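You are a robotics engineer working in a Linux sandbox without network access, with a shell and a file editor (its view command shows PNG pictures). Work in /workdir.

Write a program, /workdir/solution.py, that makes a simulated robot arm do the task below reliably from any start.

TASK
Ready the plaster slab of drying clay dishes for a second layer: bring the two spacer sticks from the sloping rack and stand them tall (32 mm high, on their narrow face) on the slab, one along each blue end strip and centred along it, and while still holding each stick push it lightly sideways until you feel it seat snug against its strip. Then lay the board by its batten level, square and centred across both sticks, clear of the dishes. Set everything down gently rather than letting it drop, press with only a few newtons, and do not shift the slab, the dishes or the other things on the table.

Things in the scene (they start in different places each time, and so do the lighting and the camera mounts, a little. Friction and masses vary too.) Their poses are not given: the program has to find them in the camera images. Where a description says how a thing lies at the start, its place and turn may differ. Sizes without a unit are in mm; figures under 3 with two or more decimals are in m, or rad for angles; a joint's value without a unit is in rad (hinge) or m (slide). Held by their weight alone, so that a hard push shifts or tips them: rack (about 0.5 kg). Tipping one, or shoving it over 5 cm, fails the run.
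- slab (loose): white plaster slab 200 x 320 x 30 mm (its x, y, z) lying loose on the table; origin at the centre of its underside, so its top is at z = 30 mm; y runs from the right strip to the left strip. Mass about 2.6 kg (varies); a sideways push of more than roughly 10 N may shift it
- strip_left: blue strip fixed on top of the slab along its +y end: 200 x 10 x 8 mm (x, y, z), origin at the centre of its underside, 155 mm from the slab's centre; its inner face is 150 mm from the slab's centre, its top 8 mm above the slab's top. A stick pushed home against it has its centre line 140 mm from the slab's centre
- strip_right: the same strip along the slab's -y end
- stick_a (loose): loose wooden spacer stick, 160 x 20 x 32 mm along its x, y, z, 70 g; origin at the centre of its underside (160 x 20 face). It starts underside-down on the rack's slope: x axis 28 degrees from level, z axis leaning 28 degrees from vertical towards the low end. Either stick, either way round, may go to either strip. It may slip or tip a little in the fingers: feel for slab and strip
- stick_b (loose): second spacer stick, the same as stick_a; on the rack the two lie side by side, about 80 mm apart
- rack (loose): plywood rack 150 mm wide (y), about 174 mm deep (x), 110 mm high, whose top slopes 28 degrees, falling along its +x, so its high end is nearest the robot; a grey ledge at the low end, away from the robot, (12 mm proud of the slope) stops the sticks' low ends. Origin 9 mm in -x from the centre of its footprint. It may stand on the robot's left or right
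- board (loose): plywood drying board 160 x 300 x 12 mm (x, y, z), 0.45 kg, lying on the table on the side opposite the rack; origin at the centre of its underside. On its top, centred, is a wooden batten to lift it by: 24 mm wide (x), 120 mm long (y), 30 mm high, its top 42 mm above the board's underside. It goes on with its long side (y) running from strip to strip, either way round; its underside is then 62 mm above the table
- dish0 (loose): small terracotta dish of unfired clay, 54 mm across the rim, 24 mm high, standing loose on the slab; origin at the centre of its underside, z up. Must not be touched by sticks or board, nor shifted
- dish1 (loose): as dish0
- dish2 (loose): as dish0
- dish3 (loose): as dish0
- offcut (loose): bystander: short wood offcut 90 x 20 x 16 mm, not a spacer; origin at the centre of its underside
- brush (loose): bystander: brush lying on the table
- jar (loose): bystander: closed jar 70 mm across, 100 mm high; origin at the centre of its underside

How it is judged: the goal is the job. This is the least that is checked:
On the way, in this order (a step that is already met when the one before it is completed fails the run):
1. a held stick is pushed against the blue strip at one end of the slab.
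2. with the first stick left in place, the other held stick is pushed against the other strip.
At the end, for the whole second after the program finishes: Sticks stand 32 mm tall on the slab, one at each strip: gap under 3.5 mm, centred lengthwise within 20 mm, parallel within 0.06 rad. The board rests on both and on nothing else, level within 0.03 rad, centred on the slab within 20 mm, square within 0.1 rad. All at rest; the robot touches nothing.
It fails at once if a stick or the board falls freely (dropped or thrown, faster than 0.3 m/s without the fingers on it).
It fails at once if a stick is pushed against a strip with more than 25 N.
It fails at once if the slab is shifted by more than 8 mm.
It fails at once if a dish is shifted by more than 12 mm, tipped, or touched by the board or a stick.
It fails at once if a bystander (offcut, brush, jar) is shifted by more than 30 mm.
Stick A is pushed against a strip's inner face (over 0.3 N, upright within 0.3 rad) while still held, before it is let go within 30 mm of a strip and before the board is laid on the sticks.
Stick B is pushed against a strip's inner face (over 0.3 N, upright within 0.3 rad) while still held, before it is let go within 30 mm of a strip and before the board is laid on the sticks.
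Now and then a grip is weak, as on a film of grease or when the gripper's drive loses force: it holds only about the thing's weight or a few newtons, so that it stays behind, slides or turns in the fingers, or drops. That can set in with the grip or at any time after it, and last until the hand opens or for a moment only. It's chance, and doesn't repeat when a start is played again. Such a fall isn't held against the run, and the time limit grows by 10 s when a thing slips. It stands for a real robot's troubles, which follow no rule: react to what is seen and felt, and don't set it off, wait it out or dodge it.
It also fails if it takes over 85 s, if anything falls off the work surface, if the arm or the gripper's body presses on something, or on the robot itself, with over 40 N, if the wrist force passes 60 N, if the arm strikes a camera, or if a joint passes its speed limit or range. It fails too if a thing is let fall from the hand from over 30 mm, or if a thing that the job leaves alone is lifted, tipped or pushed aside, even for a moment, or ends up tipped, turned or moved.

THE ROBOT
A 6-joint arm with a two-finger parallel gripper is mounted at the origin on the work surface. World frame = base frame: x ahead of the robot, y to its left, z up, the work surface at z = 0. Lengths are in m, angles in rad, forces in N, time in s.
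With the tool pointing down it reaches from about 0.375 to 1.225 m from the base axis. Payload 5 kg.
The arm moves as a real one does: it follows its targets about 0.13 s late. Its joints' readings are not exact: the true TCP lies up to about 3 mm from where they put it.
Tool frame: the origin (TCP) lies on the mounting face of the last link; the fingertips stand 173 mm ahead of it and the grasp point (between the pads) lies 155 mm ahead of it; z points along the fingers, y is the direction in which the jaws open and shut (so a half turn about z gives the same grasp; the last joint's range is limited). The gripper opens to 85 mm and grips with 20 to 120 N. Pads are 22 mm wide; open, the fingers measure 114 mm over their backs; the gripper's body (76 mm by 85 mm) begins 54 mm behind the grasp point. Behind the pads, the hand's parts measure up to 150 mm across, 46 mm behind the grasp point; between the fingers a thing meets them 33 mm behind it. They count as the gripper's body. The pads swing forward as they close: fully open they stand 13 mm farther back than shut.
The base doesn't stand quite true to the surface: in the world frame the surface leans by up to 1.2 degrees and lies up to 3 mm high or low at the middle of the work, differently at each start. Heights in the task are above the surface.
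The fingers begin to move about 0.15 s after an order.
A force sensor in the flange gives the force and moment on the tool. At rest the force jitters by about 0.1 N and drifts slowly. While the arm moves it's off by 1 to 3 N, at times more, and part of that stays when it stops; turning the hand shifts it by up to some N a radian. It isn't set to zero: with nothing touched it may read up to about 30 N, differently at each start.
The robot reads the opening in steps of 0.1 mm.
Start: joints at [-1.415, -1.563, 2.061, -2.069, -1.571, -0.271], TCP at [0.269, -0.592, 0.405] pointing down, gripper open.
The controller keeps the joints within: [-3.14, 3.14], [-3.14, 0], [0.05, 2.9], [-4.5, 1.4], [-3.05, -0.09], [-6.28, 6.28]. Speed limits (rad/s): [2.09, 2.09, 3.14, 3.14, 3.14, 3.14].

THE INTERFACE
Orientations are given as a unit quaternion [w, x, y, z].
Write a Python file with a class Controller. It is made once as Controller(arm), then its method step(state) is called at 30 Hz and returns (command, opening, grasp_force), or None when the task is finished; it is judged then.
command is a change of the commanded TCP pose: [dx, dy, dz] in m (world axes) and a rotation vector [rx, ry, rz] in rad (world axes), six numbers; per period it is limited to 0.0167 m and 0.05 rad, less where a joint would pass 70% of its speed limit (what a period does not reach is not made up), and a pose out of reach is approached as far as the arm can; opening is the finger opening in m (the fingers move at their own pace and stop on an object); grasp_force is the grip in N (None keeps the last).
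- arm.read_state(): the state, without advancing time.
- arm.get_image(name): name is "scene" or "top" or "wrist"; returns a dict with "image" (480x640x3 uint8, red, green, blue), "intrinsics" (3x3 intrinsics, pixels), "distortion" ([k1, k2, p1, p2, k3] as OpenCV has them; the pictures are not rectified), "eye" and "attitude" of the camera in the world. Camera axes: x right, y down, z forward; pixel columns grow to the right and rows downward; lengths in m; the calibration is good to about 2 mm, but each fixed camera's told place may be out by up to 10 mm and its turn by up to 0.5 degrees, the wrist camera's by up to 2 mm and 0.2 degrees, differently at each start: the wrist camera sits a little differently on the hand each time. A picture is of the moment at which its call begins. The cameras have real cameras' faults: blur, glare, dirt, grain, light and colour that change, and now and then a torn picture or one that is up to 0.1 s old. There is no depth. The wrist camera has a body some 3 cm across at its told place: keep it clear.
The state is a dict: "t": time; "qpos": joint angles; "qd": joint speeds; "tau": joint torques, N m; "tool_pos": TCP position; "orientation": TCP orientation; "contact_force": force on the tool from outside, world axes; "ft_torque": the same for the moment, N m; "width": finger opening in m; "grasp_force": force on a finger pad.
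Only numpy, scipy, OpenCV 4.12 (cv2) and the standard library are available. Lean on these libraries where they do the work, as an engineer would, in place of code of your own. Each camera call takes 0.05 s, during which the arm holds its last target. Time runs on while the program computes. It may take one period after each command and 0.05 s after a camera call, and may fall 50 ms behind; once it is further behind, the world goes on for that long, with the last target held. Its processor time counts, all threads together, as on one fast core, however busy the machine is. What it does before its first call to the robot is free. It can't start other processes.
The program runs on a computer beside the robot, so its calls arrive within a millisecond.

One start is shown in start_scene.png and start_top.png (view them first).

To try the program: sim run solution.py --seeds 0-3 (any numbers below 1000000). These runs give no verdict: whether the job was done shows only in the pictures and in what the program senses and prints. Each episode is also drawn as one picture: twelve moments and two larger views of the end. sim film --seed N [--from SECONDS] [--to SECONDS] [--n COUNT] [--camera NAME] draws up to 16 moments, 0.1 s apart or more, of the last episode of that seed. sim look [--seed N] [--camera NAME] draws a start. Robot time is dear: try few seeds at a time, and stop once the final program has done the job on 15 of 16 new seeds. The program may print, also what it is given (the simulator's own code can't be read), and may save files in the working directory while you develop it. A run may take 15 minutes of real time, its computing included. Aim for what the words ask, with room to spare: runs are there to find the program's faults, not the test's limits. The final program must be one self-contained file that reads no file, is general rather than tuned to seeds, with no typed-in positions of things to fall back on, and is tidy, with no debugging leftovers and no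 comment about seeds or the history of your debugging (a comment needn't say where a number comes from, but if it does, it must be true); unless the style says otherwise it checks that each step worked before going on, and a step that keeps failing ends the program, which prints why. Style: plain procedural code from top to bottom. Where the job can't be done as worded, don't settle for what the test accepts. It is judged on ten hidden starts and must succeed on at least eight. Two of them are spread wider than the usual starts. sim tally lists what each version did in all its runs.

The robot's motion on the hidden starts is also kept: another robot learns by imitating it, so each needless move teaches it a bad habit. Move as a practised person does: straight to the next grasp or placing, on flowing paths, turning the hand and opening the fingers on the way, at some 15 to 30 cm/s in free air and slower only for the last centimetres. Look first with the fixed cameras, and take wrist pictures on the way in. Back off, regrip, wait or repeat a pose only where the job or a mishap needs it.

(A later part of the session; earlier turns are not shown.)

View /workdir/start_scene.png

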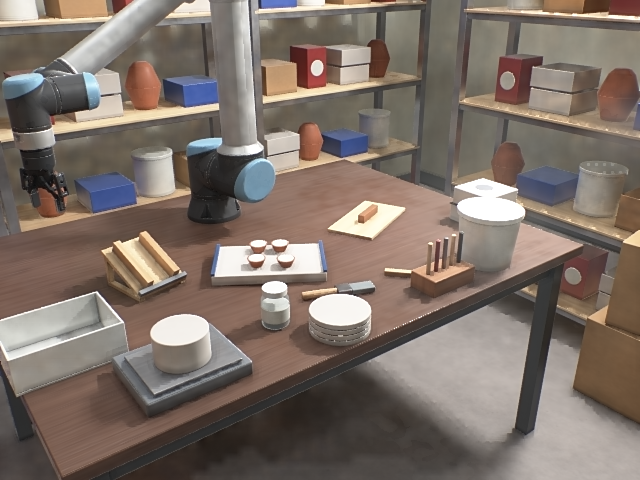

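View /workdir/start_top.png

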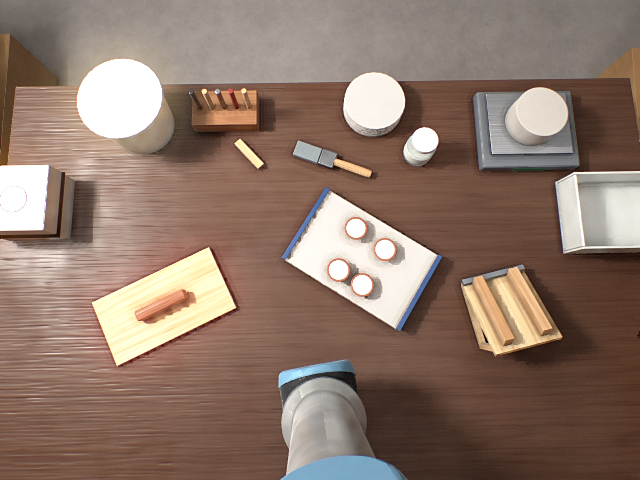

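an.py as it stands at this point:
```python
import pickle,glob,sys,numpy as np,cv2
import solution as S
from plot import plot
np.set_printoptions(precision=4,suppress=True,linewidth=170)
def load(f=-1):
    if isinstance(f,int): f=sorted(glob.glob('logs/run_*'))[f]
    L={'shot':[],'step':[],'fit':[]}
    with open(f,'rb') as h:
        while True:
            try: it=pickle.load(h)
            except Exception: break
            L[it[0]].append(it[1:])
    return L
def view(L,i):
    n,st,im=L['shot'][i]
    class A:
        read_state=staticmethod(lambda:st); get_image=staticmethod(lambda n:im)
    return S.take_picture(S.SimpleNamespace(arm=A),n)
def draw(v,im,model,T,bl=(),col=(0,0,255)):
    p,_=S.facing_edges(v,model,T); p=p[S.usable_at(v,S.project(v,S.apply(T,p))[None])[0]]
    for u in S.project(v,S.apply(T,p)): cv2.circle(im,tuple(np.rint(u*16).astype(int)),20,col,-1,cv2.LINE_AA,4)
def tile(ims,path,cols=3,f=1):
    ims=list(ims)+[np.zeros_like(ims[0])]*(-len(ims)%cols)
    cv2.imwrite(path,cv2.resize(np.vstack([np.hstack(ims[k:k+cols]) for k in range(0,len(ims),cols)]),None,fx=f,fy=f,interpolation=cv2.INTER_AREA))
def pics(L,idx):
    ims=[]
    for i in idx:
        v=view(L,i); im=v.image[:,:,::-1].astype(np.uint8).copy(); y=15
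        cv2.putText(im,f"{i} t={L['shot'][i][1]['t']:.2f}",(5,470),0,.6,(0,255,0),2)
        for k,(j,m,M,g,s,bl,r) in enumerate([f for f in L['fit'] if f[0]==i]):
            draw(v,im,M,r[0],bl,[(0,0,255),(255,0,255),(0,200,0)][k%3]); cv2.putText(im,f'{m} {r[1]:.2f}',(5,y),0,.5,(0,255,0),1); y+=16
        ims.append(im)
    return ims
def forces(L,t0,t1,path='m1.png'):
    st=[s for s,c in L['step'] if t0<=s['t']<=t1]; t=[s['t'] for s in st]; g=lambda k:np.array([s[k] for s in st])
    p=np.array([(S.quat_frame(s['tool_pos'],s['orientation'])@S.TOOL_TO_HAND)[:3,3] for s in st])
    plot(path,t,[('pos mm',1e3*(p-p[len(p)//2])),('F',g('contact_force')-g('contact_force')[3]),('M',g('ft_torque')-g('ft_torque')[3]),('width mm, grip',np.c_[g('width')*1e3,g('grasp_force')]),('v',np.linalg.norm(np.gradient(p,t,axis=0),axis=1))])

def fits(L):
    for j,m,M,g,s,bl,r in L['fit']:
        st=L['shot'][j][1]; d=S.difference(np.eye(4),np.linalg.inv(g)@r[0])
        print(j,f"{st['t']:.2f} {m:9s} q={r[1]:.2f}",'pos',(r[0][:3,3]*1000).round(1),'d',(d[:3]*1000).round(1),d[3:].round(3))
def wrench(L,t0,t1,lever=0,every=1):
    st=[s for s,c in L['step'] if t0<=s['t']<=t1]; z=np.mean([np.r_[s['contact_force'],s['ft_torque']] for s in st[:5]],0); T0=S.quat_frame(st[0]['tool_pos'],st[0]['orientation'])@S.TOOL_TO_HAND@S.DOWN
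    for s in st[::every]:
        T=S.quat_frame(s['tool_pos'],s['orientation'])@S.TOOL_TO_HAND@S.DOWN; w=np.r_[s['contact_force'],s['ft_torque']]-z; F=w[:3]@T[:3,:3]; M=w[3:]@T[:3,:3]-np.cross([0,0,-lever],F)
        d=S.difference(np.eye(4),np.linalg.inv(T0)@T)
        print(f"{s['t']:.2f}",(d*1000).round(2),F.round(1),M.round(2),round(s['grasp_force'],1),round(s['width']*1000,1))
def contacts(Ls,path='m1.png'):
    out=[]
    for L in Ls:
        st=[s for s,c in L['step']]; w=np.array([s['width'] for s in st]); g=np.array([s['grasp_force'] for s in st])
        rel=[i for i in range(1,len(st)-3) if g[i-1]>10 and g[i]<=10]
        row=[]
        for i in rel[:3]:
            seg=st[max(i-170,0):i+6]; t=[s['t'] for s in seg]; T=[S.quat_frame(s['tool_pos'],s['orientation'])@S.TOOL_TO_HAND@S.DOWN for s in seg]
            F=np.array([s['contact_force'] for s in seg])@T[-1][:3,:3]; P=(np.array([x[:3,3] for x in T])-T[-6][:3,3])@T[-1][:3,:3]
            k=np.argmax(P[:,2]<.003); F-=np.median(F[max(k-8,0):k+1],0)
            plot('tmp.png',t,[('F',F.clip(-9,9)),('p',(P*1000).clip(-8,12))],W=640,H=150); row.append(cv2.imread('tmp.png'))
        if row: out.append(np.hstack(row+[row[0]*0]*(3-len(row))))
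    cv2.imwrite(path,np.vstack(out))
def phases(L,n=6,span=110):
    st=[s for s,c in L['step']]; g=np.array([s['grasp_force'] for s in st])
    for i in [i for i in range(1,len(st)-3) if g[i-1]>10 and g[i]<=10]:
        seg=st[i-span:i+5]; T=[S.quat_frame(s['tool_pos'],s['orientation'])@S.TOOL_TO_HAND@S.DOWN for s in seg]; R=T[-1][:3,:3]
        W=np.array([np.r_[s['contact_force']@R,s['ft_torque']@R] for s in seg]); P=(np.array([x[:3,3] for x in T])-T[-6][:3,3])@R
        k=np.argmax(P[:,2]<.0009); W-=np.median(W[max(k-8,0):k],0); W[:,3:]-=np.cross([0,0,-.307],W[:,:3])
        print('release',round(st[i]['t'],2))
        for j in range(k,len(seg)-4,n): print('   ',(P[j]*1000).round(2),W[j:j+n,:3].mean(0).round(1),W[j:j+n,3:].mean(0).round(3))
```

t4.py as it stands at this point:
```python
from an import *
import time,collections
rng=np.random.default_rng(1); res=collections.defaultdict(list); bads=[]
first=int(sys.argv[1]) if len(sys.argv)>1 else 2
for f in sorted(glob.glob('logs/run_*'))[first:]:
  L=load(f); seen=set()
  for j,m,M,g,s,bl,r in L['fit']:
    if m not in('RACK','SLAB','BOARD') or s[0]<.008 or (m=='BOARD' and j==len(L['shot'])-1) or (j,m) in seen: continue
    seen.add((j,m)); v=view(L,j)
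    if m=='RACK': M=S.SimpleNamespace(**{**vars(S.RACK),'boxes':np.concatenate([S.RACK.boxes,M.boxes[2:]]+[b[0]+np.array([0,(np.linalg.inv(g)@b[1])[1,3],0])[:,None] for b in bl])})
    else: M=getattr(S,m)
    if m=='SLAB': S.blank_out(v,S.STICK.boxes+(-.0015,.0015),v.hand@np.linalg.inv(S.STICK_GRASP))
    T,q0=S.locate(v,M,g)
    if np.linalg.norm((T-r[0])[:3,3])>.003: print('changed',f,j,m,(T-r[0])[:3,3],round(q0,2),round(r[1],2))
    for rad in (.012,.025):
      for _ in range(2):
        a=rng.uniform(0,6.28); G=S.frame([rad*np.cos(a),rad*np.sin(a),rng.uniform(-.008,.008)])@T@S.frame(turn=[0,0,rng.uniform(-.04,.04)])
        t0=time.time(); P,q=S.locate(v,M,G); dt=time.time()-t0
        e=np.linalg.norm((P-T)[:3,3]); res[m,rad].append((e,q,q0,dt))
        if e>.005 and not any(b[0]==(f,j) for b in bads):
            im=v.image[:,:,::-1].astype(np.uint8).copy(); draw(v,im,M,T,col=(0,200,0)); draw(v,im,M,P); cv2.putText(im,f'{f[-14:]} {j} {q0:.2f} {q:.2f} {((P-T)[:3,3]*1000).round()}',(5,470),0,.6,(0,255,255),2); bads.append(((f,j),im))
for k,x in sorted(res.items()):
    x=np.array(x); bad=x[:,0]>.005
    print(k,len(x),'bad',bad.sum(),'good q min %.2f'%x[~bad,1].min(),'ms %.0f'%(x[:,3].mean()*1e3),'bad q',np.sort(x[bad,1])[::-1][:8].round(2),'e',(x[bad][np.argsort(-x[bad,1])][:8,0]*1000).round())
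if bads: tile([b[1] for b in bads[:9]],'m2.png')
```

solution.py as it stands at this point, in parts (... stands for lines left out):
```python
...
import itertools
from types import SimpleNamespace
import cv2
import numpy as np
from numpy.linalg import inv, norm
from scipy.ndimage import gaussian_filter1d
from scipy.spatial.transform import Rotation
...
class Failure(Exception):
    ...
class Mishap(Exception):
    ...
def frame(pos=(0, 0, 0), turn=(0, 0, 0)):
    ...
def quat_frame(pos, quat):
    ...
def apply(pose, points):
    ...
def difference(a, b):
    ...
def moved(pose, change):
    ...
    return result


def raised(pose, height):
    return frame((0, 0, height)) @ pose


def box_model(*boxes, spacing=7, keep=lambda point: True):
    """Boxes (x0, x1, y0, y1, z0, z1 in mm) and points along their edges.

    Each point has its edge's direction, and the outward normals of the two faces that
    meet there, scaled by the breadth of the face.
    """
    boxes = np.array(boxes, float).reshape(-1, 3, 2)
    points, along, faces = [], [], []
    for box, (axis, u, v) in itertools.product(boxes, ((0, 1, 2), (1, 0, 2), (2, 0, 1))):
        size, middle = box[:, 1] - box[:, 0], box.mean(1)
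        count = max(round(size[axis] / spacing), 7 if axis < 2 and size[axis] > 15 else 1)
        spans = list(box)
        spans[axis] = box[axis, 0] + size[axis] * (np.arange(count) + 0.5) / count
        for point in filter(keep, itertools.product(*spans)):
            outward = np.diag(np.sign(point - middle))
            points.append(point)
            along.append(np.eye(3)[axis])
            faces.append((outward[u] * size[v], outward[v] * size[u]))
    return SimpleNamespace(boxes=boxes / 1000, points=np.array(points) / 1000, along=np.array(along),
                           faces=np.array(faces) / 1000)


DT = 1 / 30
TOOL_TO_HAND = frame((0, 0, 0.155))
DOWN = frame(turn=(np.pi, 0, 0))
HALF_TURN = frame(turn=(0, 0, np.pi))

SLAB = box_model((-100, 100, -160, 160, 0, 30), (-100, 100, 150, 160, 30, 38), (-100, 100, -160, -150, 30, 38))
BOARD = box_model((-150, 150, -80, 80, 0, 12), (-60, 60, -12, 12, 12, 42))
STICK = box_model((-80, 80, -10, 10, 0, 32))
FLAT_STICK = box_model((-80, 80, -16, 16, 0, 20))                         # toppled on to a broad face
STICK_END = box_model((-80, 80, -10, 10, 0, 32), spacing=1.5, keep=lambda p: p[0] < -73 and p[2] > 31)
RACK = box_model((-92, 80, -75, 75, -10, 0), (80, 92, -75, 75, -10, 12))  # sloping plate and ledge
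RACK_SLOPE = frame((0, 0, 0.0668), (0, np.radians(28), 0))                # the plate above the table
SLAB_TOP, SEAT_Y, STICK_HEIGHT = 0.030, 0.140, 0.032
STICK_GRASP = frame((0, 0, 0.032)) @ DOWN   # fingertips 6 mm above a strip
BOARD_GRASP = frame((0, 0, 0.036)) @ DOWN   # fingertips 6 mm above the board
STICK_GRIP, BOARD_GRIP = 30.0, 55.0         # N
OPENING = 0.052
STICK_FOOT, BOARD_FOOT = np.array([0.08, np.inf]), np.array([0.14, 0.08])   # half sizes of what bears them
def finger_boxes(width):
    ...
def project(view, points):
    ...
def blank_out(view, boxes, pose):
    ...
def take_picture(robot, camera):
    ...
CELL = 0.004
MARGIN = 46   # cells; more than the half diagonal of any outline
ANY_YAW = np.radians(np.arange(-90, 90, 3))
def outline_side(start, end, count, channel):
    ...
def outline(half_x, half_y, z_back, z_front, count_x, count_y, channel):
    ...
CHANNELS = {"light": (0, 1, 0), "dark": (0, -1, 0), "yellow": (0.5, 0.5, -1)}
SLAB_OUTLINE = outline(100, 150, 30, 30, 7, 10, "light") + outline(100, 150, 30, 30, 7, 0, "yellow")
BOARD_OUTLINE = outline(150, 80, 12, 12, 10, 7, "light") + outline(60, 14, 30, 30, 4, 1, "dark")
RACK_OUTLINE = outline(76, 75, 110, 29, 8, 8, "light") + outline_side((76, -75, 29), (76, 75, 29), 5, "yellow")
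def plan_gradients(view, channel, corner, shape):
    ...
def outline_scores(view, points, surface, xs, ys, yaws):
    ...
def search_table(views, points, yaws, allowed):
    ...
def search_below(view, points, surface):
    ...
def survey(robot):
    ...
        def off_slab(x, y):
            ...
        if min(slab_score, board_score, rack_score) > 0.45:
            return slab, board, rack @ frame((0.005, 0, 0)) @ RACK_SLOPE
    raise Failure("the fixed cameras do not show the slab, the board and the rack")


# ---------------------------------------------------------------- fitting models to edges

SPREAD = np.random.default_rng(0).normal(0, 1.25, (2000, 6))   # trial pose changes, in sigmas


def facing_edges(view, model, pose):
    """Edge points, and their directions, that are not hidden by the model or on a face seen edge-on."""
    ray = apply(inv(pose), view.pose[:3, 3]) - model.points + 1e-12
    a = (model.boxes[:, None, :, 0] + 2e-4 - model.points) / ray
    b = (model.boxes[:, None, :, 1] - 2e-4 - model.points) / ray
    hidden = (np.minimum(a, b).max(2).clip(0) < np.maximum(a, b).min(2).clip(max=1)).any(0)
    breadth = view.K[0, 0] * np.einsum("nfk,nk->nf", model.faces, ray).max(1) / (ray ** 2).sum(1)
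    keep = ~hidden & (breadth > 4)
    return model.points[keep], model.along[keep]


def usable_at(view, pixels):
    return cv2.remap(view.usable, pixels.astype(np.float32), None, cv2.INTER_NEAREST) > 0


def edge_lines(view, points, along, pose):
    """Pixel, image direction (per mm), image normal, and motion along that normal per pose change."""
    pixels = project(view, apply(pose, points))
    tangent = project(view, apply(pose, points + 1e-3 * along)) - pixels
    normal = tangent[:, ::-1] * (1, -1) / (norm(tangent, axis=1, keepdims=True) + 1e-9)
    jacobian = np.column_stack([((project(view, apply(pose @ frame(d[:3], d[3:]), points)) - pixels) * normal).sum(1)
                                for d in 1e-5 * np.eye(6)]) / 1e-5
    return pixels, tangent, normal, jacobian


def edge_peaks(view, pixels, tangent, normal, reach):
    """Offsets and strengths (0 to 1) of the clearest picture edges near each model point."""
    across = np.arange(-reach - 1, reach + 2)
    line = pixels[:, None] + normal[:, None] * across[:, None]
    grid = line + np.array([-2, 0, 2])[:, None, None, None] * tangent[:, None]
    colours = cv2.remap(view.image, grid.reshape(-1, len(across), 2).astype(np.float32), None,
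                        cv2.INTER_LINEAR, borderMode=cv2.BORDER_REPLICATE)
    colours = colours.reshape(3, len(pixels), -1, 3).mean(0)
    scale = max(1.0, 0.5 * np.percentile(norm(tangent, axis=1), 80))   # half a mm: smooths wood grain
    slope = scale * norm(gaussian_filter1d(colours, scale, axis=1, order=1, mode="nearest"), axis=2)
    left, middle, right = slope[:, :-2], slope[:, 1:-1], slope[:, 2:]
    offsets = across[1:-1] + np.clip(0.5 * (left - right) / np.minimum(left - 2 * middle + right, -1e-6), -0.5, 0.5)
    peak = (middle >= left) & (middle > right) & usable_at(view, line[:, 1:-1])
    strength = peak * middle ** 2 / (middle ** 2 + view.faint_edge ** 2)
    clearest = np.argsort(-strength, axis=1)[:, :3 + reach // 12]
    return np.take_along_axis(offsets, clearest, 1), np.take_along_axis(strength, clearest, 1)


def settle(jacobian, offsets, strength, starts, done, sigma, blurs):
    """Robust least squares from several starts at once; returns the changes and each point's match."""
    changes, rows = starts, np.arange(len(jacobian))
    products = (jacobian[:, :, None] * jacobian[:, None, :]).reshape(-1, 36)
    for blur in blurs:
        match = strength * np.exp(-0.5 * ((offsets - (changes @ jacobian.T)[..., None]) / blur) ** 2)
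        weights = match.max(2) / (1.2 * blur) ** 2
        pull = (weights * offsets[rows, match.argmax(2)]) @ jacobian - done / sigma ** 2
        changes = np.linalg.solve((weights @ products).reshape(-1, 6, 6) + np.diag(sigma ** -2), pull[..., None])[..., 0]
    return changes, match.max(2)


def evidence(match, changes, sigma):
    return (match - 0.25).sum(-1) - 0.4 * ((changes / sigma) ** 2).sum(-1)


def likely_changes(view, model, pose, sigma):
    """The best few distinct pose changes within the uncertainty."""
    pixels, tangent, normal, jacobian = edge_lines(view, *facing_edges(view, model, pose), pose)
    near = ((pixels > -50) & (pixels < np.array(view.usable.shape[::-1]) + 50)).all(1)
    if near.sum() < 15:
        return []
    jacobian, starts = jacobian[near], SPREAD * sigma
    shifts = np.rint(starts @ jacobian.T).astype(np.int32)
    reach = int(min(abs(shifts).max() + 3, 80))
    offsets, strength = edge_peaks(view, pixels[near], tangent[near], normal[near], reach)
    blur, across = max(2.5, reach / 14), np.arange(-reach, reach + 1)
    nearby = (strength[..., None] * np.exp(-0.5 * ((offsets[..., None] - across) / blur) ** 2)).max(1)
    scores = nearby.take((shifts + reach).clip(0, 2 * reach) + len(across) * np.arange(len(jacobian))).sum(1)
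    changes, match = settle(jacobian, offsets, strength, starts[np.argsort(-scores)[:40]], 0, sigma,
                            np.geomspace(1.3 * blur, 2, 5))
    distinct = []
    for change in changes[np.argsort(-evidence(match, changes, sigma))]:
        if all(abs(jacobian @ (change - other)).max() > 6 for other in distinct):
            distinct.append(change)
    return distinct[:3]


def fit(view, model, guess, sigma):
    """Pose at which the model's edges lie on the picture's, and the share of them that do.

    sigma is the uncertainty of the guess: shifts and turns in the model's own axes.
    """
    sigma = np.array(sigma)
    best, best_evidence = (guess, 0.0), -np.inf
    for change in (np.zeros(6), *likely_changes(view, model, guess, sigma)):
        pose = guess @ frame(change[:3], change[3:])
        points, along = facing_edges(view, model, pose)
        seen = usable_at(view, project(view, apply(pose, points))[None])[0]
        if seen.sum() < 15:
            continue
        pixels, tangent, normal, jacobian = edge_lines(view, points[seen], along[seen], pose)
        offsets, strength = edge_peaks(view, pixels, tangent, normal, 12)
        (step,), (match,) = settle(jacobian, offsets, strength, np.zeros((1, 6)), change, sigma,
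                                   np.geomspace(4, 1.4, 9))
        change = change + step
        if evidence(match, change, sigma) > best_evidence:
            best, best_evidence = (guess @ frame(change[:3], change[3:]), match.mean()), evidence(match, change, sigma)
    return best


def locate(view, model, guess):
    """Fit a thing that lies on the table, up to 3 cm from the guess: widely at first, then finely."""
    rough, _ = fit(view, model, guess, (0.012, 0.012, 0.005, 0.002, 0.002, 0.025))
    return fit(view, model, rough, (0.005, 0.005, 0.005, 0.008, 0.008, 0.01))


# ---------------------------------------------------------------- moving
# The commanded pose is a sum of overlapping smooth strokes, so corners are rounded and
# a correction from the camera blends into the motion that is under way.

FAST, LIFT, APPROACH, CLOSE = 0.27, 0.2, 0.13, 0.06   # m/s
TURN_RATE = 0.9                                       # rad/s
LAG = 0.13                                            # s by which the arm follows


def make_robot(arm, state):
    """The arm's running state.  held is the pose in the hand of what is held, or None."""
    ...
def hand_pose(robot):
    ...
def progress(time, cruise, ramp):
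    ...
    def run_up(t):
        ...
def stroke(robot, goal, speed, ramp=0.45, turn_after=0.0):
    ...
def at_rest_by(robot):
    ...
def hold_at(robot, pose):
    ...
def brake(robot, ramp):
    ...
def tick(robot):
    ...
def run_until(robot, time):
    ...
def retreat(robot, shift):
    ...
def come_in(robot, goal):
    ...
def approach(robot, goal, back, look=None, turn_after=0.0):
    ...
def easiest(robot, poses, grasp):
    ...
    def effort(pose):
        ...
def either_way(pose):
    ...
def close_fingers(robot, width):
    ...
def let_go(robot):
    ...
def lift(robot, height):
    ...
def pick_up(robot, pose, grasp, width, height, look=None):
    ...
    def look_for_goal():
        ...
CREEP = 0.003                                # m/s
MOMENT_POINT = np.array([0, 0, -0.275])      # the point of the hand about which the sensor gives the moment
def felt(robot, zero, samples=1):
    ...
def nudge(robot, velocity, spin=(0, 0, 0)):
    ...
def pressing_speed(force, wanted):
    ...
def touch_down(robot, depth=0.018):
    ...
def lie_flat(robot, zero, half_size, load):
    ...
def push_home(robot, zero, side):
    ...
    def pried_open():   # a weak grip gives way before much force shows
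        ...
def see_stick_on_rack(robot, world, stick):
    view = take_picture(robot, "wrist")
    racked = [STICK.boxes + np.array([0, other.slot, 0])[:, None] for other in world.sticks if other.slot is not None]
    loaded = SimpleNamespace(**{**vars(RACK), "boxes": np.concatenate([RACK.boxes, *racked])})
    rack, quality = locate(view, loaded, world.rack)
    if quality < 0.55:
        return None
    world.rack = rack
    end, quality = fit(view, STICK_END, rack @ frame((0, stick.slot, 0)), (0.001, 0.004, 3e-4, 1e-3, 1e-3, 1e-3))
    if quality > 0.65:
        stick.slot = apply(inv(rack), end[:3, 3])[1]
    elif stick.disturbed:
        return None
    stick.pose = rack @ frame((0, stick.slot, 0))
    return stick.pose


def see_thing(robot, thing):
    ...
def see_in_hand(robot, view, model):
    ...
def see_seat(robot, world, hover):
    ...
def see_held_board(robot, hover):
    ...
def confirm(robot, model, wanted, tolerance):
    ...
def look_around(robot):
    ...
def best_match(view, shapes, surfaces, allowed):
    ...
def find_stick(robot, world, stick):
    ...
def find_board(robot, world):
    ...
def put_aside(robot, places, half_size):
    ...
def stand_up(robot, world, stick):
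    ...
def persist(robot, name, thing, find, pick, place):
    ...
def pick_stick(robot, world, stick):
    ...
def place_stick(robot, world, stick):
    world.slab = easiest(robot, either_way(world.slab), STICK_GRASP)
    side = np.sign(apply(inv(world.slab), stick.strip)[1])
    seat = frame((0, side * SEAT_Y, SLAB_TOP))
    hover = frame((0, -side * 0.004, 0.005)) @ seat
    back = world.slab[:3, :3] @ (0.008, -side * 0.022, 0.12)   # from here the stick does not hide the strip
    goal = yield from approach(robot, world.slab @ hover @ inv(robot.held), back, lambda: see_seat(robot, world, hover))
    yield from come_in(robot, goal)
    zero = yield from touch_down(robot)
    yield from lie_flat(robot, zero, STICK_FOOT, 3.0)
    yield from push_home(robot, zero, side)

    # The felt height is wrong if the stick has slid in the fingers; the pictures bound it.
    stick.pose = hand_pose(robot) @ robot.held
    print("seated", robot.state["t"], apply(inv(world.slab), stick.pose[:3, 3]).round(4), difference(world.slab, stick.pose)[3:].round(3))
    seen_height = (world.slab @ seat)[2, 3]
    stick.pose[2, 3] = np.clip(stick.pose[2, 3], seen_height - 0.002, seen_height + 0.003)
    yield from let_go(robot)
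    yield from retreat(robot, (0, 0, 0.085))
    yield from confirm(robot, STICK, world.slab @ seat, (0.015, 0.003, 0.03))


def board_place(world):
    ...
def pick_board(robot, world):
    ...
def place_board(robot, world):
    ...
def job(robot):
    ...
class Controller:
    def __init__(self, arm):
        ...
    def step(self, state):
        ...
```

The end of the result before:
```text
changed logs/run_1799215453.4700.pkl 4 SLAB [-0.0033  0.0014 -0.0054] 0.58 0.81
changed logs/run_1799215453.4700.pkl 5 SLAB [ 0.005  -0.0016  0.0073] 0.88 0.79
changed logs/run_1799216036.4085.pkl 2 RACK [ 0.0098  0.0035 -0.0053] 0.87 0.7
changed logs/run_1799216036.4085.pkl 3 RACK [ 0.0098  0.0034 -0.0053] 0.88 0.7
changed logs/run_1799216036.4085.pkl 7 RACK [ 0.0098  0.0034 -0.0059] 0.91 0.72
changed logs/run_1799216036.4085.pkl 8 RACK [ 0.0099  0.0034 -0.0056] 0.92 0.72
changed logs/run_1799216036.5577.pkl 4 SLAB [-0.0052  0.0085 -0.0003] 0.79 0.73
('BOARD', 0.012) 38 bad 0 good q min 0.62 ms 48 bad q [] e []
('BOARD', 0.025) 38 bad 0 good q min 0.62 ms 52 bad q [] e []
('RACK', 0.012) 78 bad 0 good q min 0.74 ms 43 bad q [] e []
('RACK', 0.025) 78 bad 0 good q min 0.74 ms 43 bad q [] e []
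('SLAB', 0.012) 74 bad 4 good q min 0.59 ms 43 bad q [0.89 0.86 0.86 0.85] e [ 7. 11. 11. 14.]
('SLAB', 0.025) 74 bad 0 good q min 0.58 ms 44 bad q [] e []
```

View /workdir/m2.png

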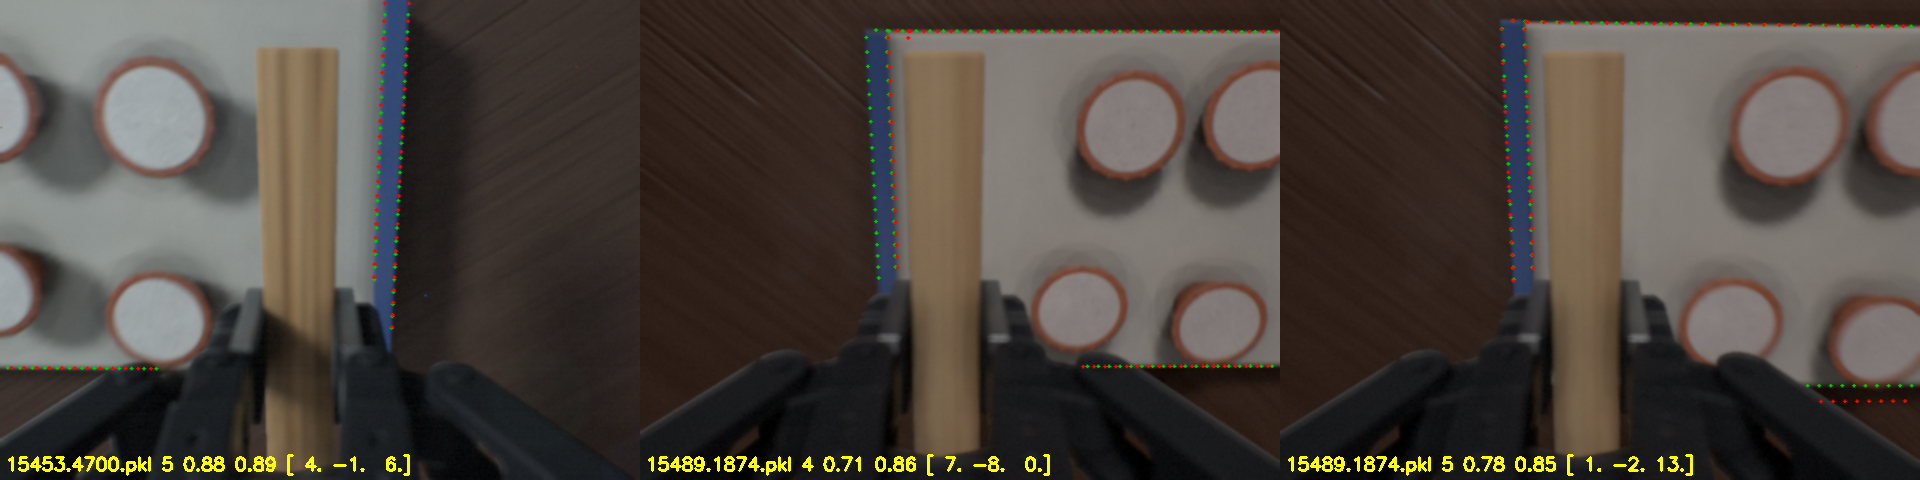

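```bash
cd /workdir; python3 - <<'E'
s=open('solution.py').read()
a=s.index('def box_model'); b=s.index('DT = 1 / 30')
s=s[:a]+'''def box_model(*boxes, colours=None, spacing=7, keep=lambda point: True):
    """Boxes (x0, x1, y0, y1, z0, z1 in mm) and points along their edges.

    Each point has its edge's direction (anticlockwise, seen from above), the outward normals
    of its two faces scaled by their breadth, and the colour in which its box stands out, if any.
    """
    boxes = np.array(boxes, float).reshape(-1, 3, 2)
    edges = []
    for box, colour in zip(boxes, colours or np.zeros((len(boxes), 3))):
        size, middle = box[:, 1] - box[:, 0], box.mean(1)
        for axis, u, v in ((0, 1, 2), (1, 0, 2), (2, 0, 1)):
            level = axis < 2
            count = max(round(size[axis] / spacing), 7 if level and size[axis] > 15 else 1)
            spans = list(box)
            spans[axis] = box[axis, 0] + size[axis] * (np.arange(count) + 0.5) / count
            for point in filter(keep, itertools.product(*spans)):
                outward = np.diag(np.sign(point - middle))
                edges.append((np.array(point) / 1000, np.cross((0, 0, 1), outward[u]) if level else (0, 0, 1),
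                              np.array([outward[u] * size[v], outward[v] * size[u]]) / 1000, level * np.array(colour)))
    fields = [("point", float, 3), ("along", float, 3), ("faces", float, (2, 3)), ("colour", float, 3)]
    return SimpleNamespace(boxes=boxes / 1000, edges=np.array(edges, fields))


'''+s[b:]
s=s.replace("SLAB = box_model((-100, 100, -160, 160, 0, 30), (-100, 100, 150, 160, 30, 38), (-100, 100, -160, -150, 30, 38))",
"WHITE, BLUE = (0.58, 0.58, 0.58), (-0.5, -0.5, 1.0)\nSLAB = box_model((-100, 100, -160, 160, 0, 30), (-100, 100, 150, 160, 30, 38), (-100, 100, -160, -150, 30, 38),\n                 colours=(WHITE, BLUE, BLUE))")
s=s.replace('loaded = SimpleNamespace(**{**vars(RACK), "boxes": np.concatenate([RACK.boxes, *racked])})','loaded = SimpleNamespace(boxes=np.concatenate([RACK.boxes, *racked]), edges=RACK.edges)')
a=s.index('def facing_edges'); b=s.index('def locate')
s=s[:a]+'''def facing_edges(view, model, pose):
    """The edge points that are neither hidden by the model itself nor on a face seen edge-on."""
    points = model.edges["point"]
    ray = apply(inv(pose), view.pose[:3, 3]) - points + 1e-12
    a = (model.boxes[:, None, :, 0] + 2e-4 - points) / ray
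    b = (model.boxes[:, None, :, 1] - 2e-4 - points) / ray
    hidden = (np.minimum(a, b).max(2).clip(0) < np.maximum(a, b).min(2).clip(max=1)).any(0)
    breadth = view.K[0, 0] * np.einsum("nfk,nk->nf", model.edges["faces"], ray).max(1) / (ray ** 2).sum(1)
    return model.edges[~hidden & (breadth > 4)]


def usable_at(view, pixels):
    return cv2.remap(view.usable, pixels.astype(np.float32), None, cv2.INTER_NEAREST) > 0


def edge_lines(view, edges, pose):
    """Pixel, direction (per mm) and inward normal of each point, and its motion along the normal per pose change."""
    def seen_at(where, points=edges["point"]):
        return project(view, apply(where, points))

    pixels = seen_at(pose)
    tangent = seen_at(pose, edges["point"] + 1e-3 * edges["along"]) - pixels
    normal = tangent[:, ::-1] * (1, -1) / (norm(tangent, axis=1, keepdims=True) + 1e-9)
    jacobian = np.column_stack([((seen_at(pose @ small) - pixels) * normal).sum(1) for small in SMALL_CHANGES]) / 1e-5
    return pixels, tangent, normal, jacobian


def edge_peaks(view, edges, pixels, tangent, normal, reach):
    """Offsets and strengths (0 to 1) of the clearest picture edges near each model point."""
    across = np.arange(-reach - 1, reach + 2)
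    line = pixels[:, None] + normal[:, None] * across[:, None]
    grid = line + np.array([-2, 0, 2])[:, None, None, None] * tangent[:, None]
    colours = cv2.remap(view.image, grid.reshape(-1, len(across), 2).astype(np.float32), None,
                        cv2.INTER_LINEAR, borderMode=cv2.BORDER_REPLICATE)
    colours = colours.reshape(3, len(pixels), -1, 3).mean(0)
    scale = max(1.0, 0.5 * np.percentile(norm(tangent, axis=1), 80))   # half a mm: smooths wood grain
    gradient = scale * gaussian_filter1d(colours, scale, axis=1, order=1, mode="nearest")
    slope = np.where(edges["colour"].any(1)[:, None],
                     np.einsum("nak,nk->na", gradient, edges["colour"]).clip(0), norm(gradient, axis=2))
    left, middle, right = slope[:, :-2], slope[:, 1:-1], slope[:, 2:]
    offsets = across[1:-1] + np.clip(0.5 * (left - right) / np.minimum(left - 2 * middle + right, -1e-6), -0.5, 0.5)
    peak = (middle >= left) & (middle > right) & usable_at(view, line[:, 1:-1])
    strength = peak * middle ** 2 / (middle ** 2 + view.faint_edge ** 2)
    clearest = np.argsort(-strength, axis=1)[:, :3 + reach // 12]
    return np.take_along_axis(offsets, clearest, 1), np.take_along_axis(strength, clearest, 1)


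def settle(jacobian, offsets, strength, starts, done, sigma, blurs):
    """Robust least squares from several starts at once; returns the changes and each point's match.

    done is the change already made to the guess, which the prior counts too.
    """
    changes, rows = starts, np.arange(len(jacobian))
    products = (jacobian[:, :, None] * jacobian[:, None, :]).reshape(-1, 36)
    for blur in blurs:
        match = strength * np.exp(-0.5 * ((offsets - (changes @ jacobian.T)[..., None]) / blur) ** 2)
        weights = match.max(2) / (1.2 * blur) ** 2
        pull = (weights * offsets[rows, match.argmax(2)]) @ jacobian - done / sigma ** 2
        stiffness = (weights @ products).reshape(-1, 6, 6) + np.diag(sigma ** -2)
        changes = np.linalg.solve(stiffness, pull[..., None])[..., 0]
    return changes, match.max(2)


def evidence(match, changes, sigma):
    return (match - 0.25).sum(-1) - 0.4 * ((changes / sigma) ** 2).sum(-1)


def likely_changes(view, model, pose, sigma):
    """The best few distinct pose changes within the uncertainty."""
    edges = facing_edges(view, model, pose)
    pixels = project(view, apply(pose, edges["point"]))
    edges = edges[((pixels > -50) & (pixels < np.array(view.usable.shape[::-1]) + 50)).all(1)]
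    if len(edges) < 15:
        return []
    *lines, jacobian = edge_lines(view, edges, pose)
    starts = SPREAD * sigma
    shifts = np.rint(starts @ jacobian.T).astype(np.int32)
    reach = int(min(abs(shifts).max() + 3, 80))
    offsets, strength = edge_peaks(view, edges, *lines, reach)
    blur, across = max(2.5, reach / 14), np.arange(-reach, reach + 1)
    nearby = (strength[..., None] * np.exp(-0.5 * ((offsets[..., None] - across) / blur) ** 2)).max(1)
    scores = nearby.take((shifts + reach).clip(0, 2 * reach) + len(across) * np.arange(len(edges))).sum(1)
    changes, match = settle(jacobian, offsets, strength, starts[np.argsort(-scores)[:40]], 0, sigma,
                            np.geomspace(1.3 * blur, 2, 5))
    distinct = []
    for change in changes[np.argsort(-evidence(match, changes, sigma))]:
        if all(abs(jacobian @ (change - other)).max() > 6 for other in distinct):
            distinct.append(change)
    return distinct[:3]


def fit(view, model, guess, sigma):
    """Pose at which the model's edges lie on the picture's, and the share of them that do.

    sigma is the uncertainty of the guess: shifts and turns in the model's own axes.
    """
    sigma = np.array(sigma)
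    best, best_evidence = (guess, 0.0), -np.inf
    for change in (np.zeros(6), *likely_changes(view, model, guess, sigma)):
        pose = guess @ frame(change[:3], change[3:])
        edges = facing_edges(view, model, pose)
        if len(edges) > 0:
            edges = edges[usable_at(view, project(view, apply(pose, edges["point"]))[None])[0]]
        if len(edges) < 15:
            continue
        *lines, jacobian = edge_lines(view, edges, pose)
        (step,), (match,) = settle(jacobian, *edge_peaks(view, edges, *lines, 12), np.zeros((1, 6)), change, sigma,
                                   np.geomspace(4, 1.4, 9))
        change = change + step
        weight = evidence(match, change, sigma)
        if weight > best_evidence:
            best, best_evidence = (guess @ frame(change[:3], change[3:]), match.mean()), weight
    return best


'''+s[b:]
s=s.replace("# trial pose changes, in sigmas\n","# trial pose changes, in sigmas\nSMALL_CHANGES = [frame(d[:3], d[3:]) for d in 1e-5 * np.eye(6)]\n")
s=s.replace("back = world.slab[:3, :3] @ (0.008, -side * 0.022, 0.12)   # from here the stick does not hide the strip","back = world.slab[:3, :3] @ (0.018, -side * 0.024, 0.125)   # shows the strip and both long edges")
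open('solution.py','w').write(s)
a=open('an.py').read()
a=a.replace("p,_=S.facing_edges(v,model,T);","p=S.facing_edges(v,model,T)['point'];")
open('an.py','w').write(a)
t=open('t4.py').read()
t=t.replace("S.SimpleNamespace(**{**vars(S.RACK),'boxes'","S.SimpleNamespace(**{**vars(S.RACK),'boxes'")
open('t4.py','w').write(t)
E
OMP_NUM_THREADS=1 python3 t4.py
```

```text
changed logs/run_1799215453.4700.pkl 4 SLAB [ 0.0064 -0.0022  0.0101] 0.8 0.81
changed logs/run_1799215453.4700.pkl 5 SLAB [ 0.0064 -0.0023  0.0095] 0.81 0.79
changed logs/run_1799216036.4085.pkl 2 RACK [ 0.0098  0.0035 -0.0053] 0.87 0.7
changed logs/run_1799216036.4085.pkl 3 RACK [ 0.0098  0.0034 -0.0053] 0.88 0.7
changed logs/run_1799216036.4085.pkl 7 RACK [ 0.0098  0.0034 -0.0059] 0.91 0.72
changed logs/run_1799216036.4085.pkl 8 RACK [ 0.0099  0.0034 -0.0056] 0.92 0.72
changed logs/run_1799216036.5577.pkl 4 SLAB [-0.005   0.0084 -0.0001] 0.76 0.73
('BOARD', 0.012) 38 bad 0 good q min 0.62 ms 33 bad q [] e []
('BOARD', 0.025) 38 bad 0 good q min 0.62 ms 36 bad q [] e []
('RACK', 0.012) 78 bad 0 good q min 0.74 ms 29 bad q [] e []
('RACK', 0.025) 78 bad 0 good q min 0.74 ms 29 bad q [] e []
('SLAB', 0.012) 74 bad 4 good q min 0.68 ms 26 bad q [0.85 0.85 0.84 0.84] e [8. 8. 6. 6.]
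('SLAB', 0.025) 74 bad 3 good q min 0.68 ms 29 bad q [0.86 0.85 0.85] e [9. 8. 8.]
```

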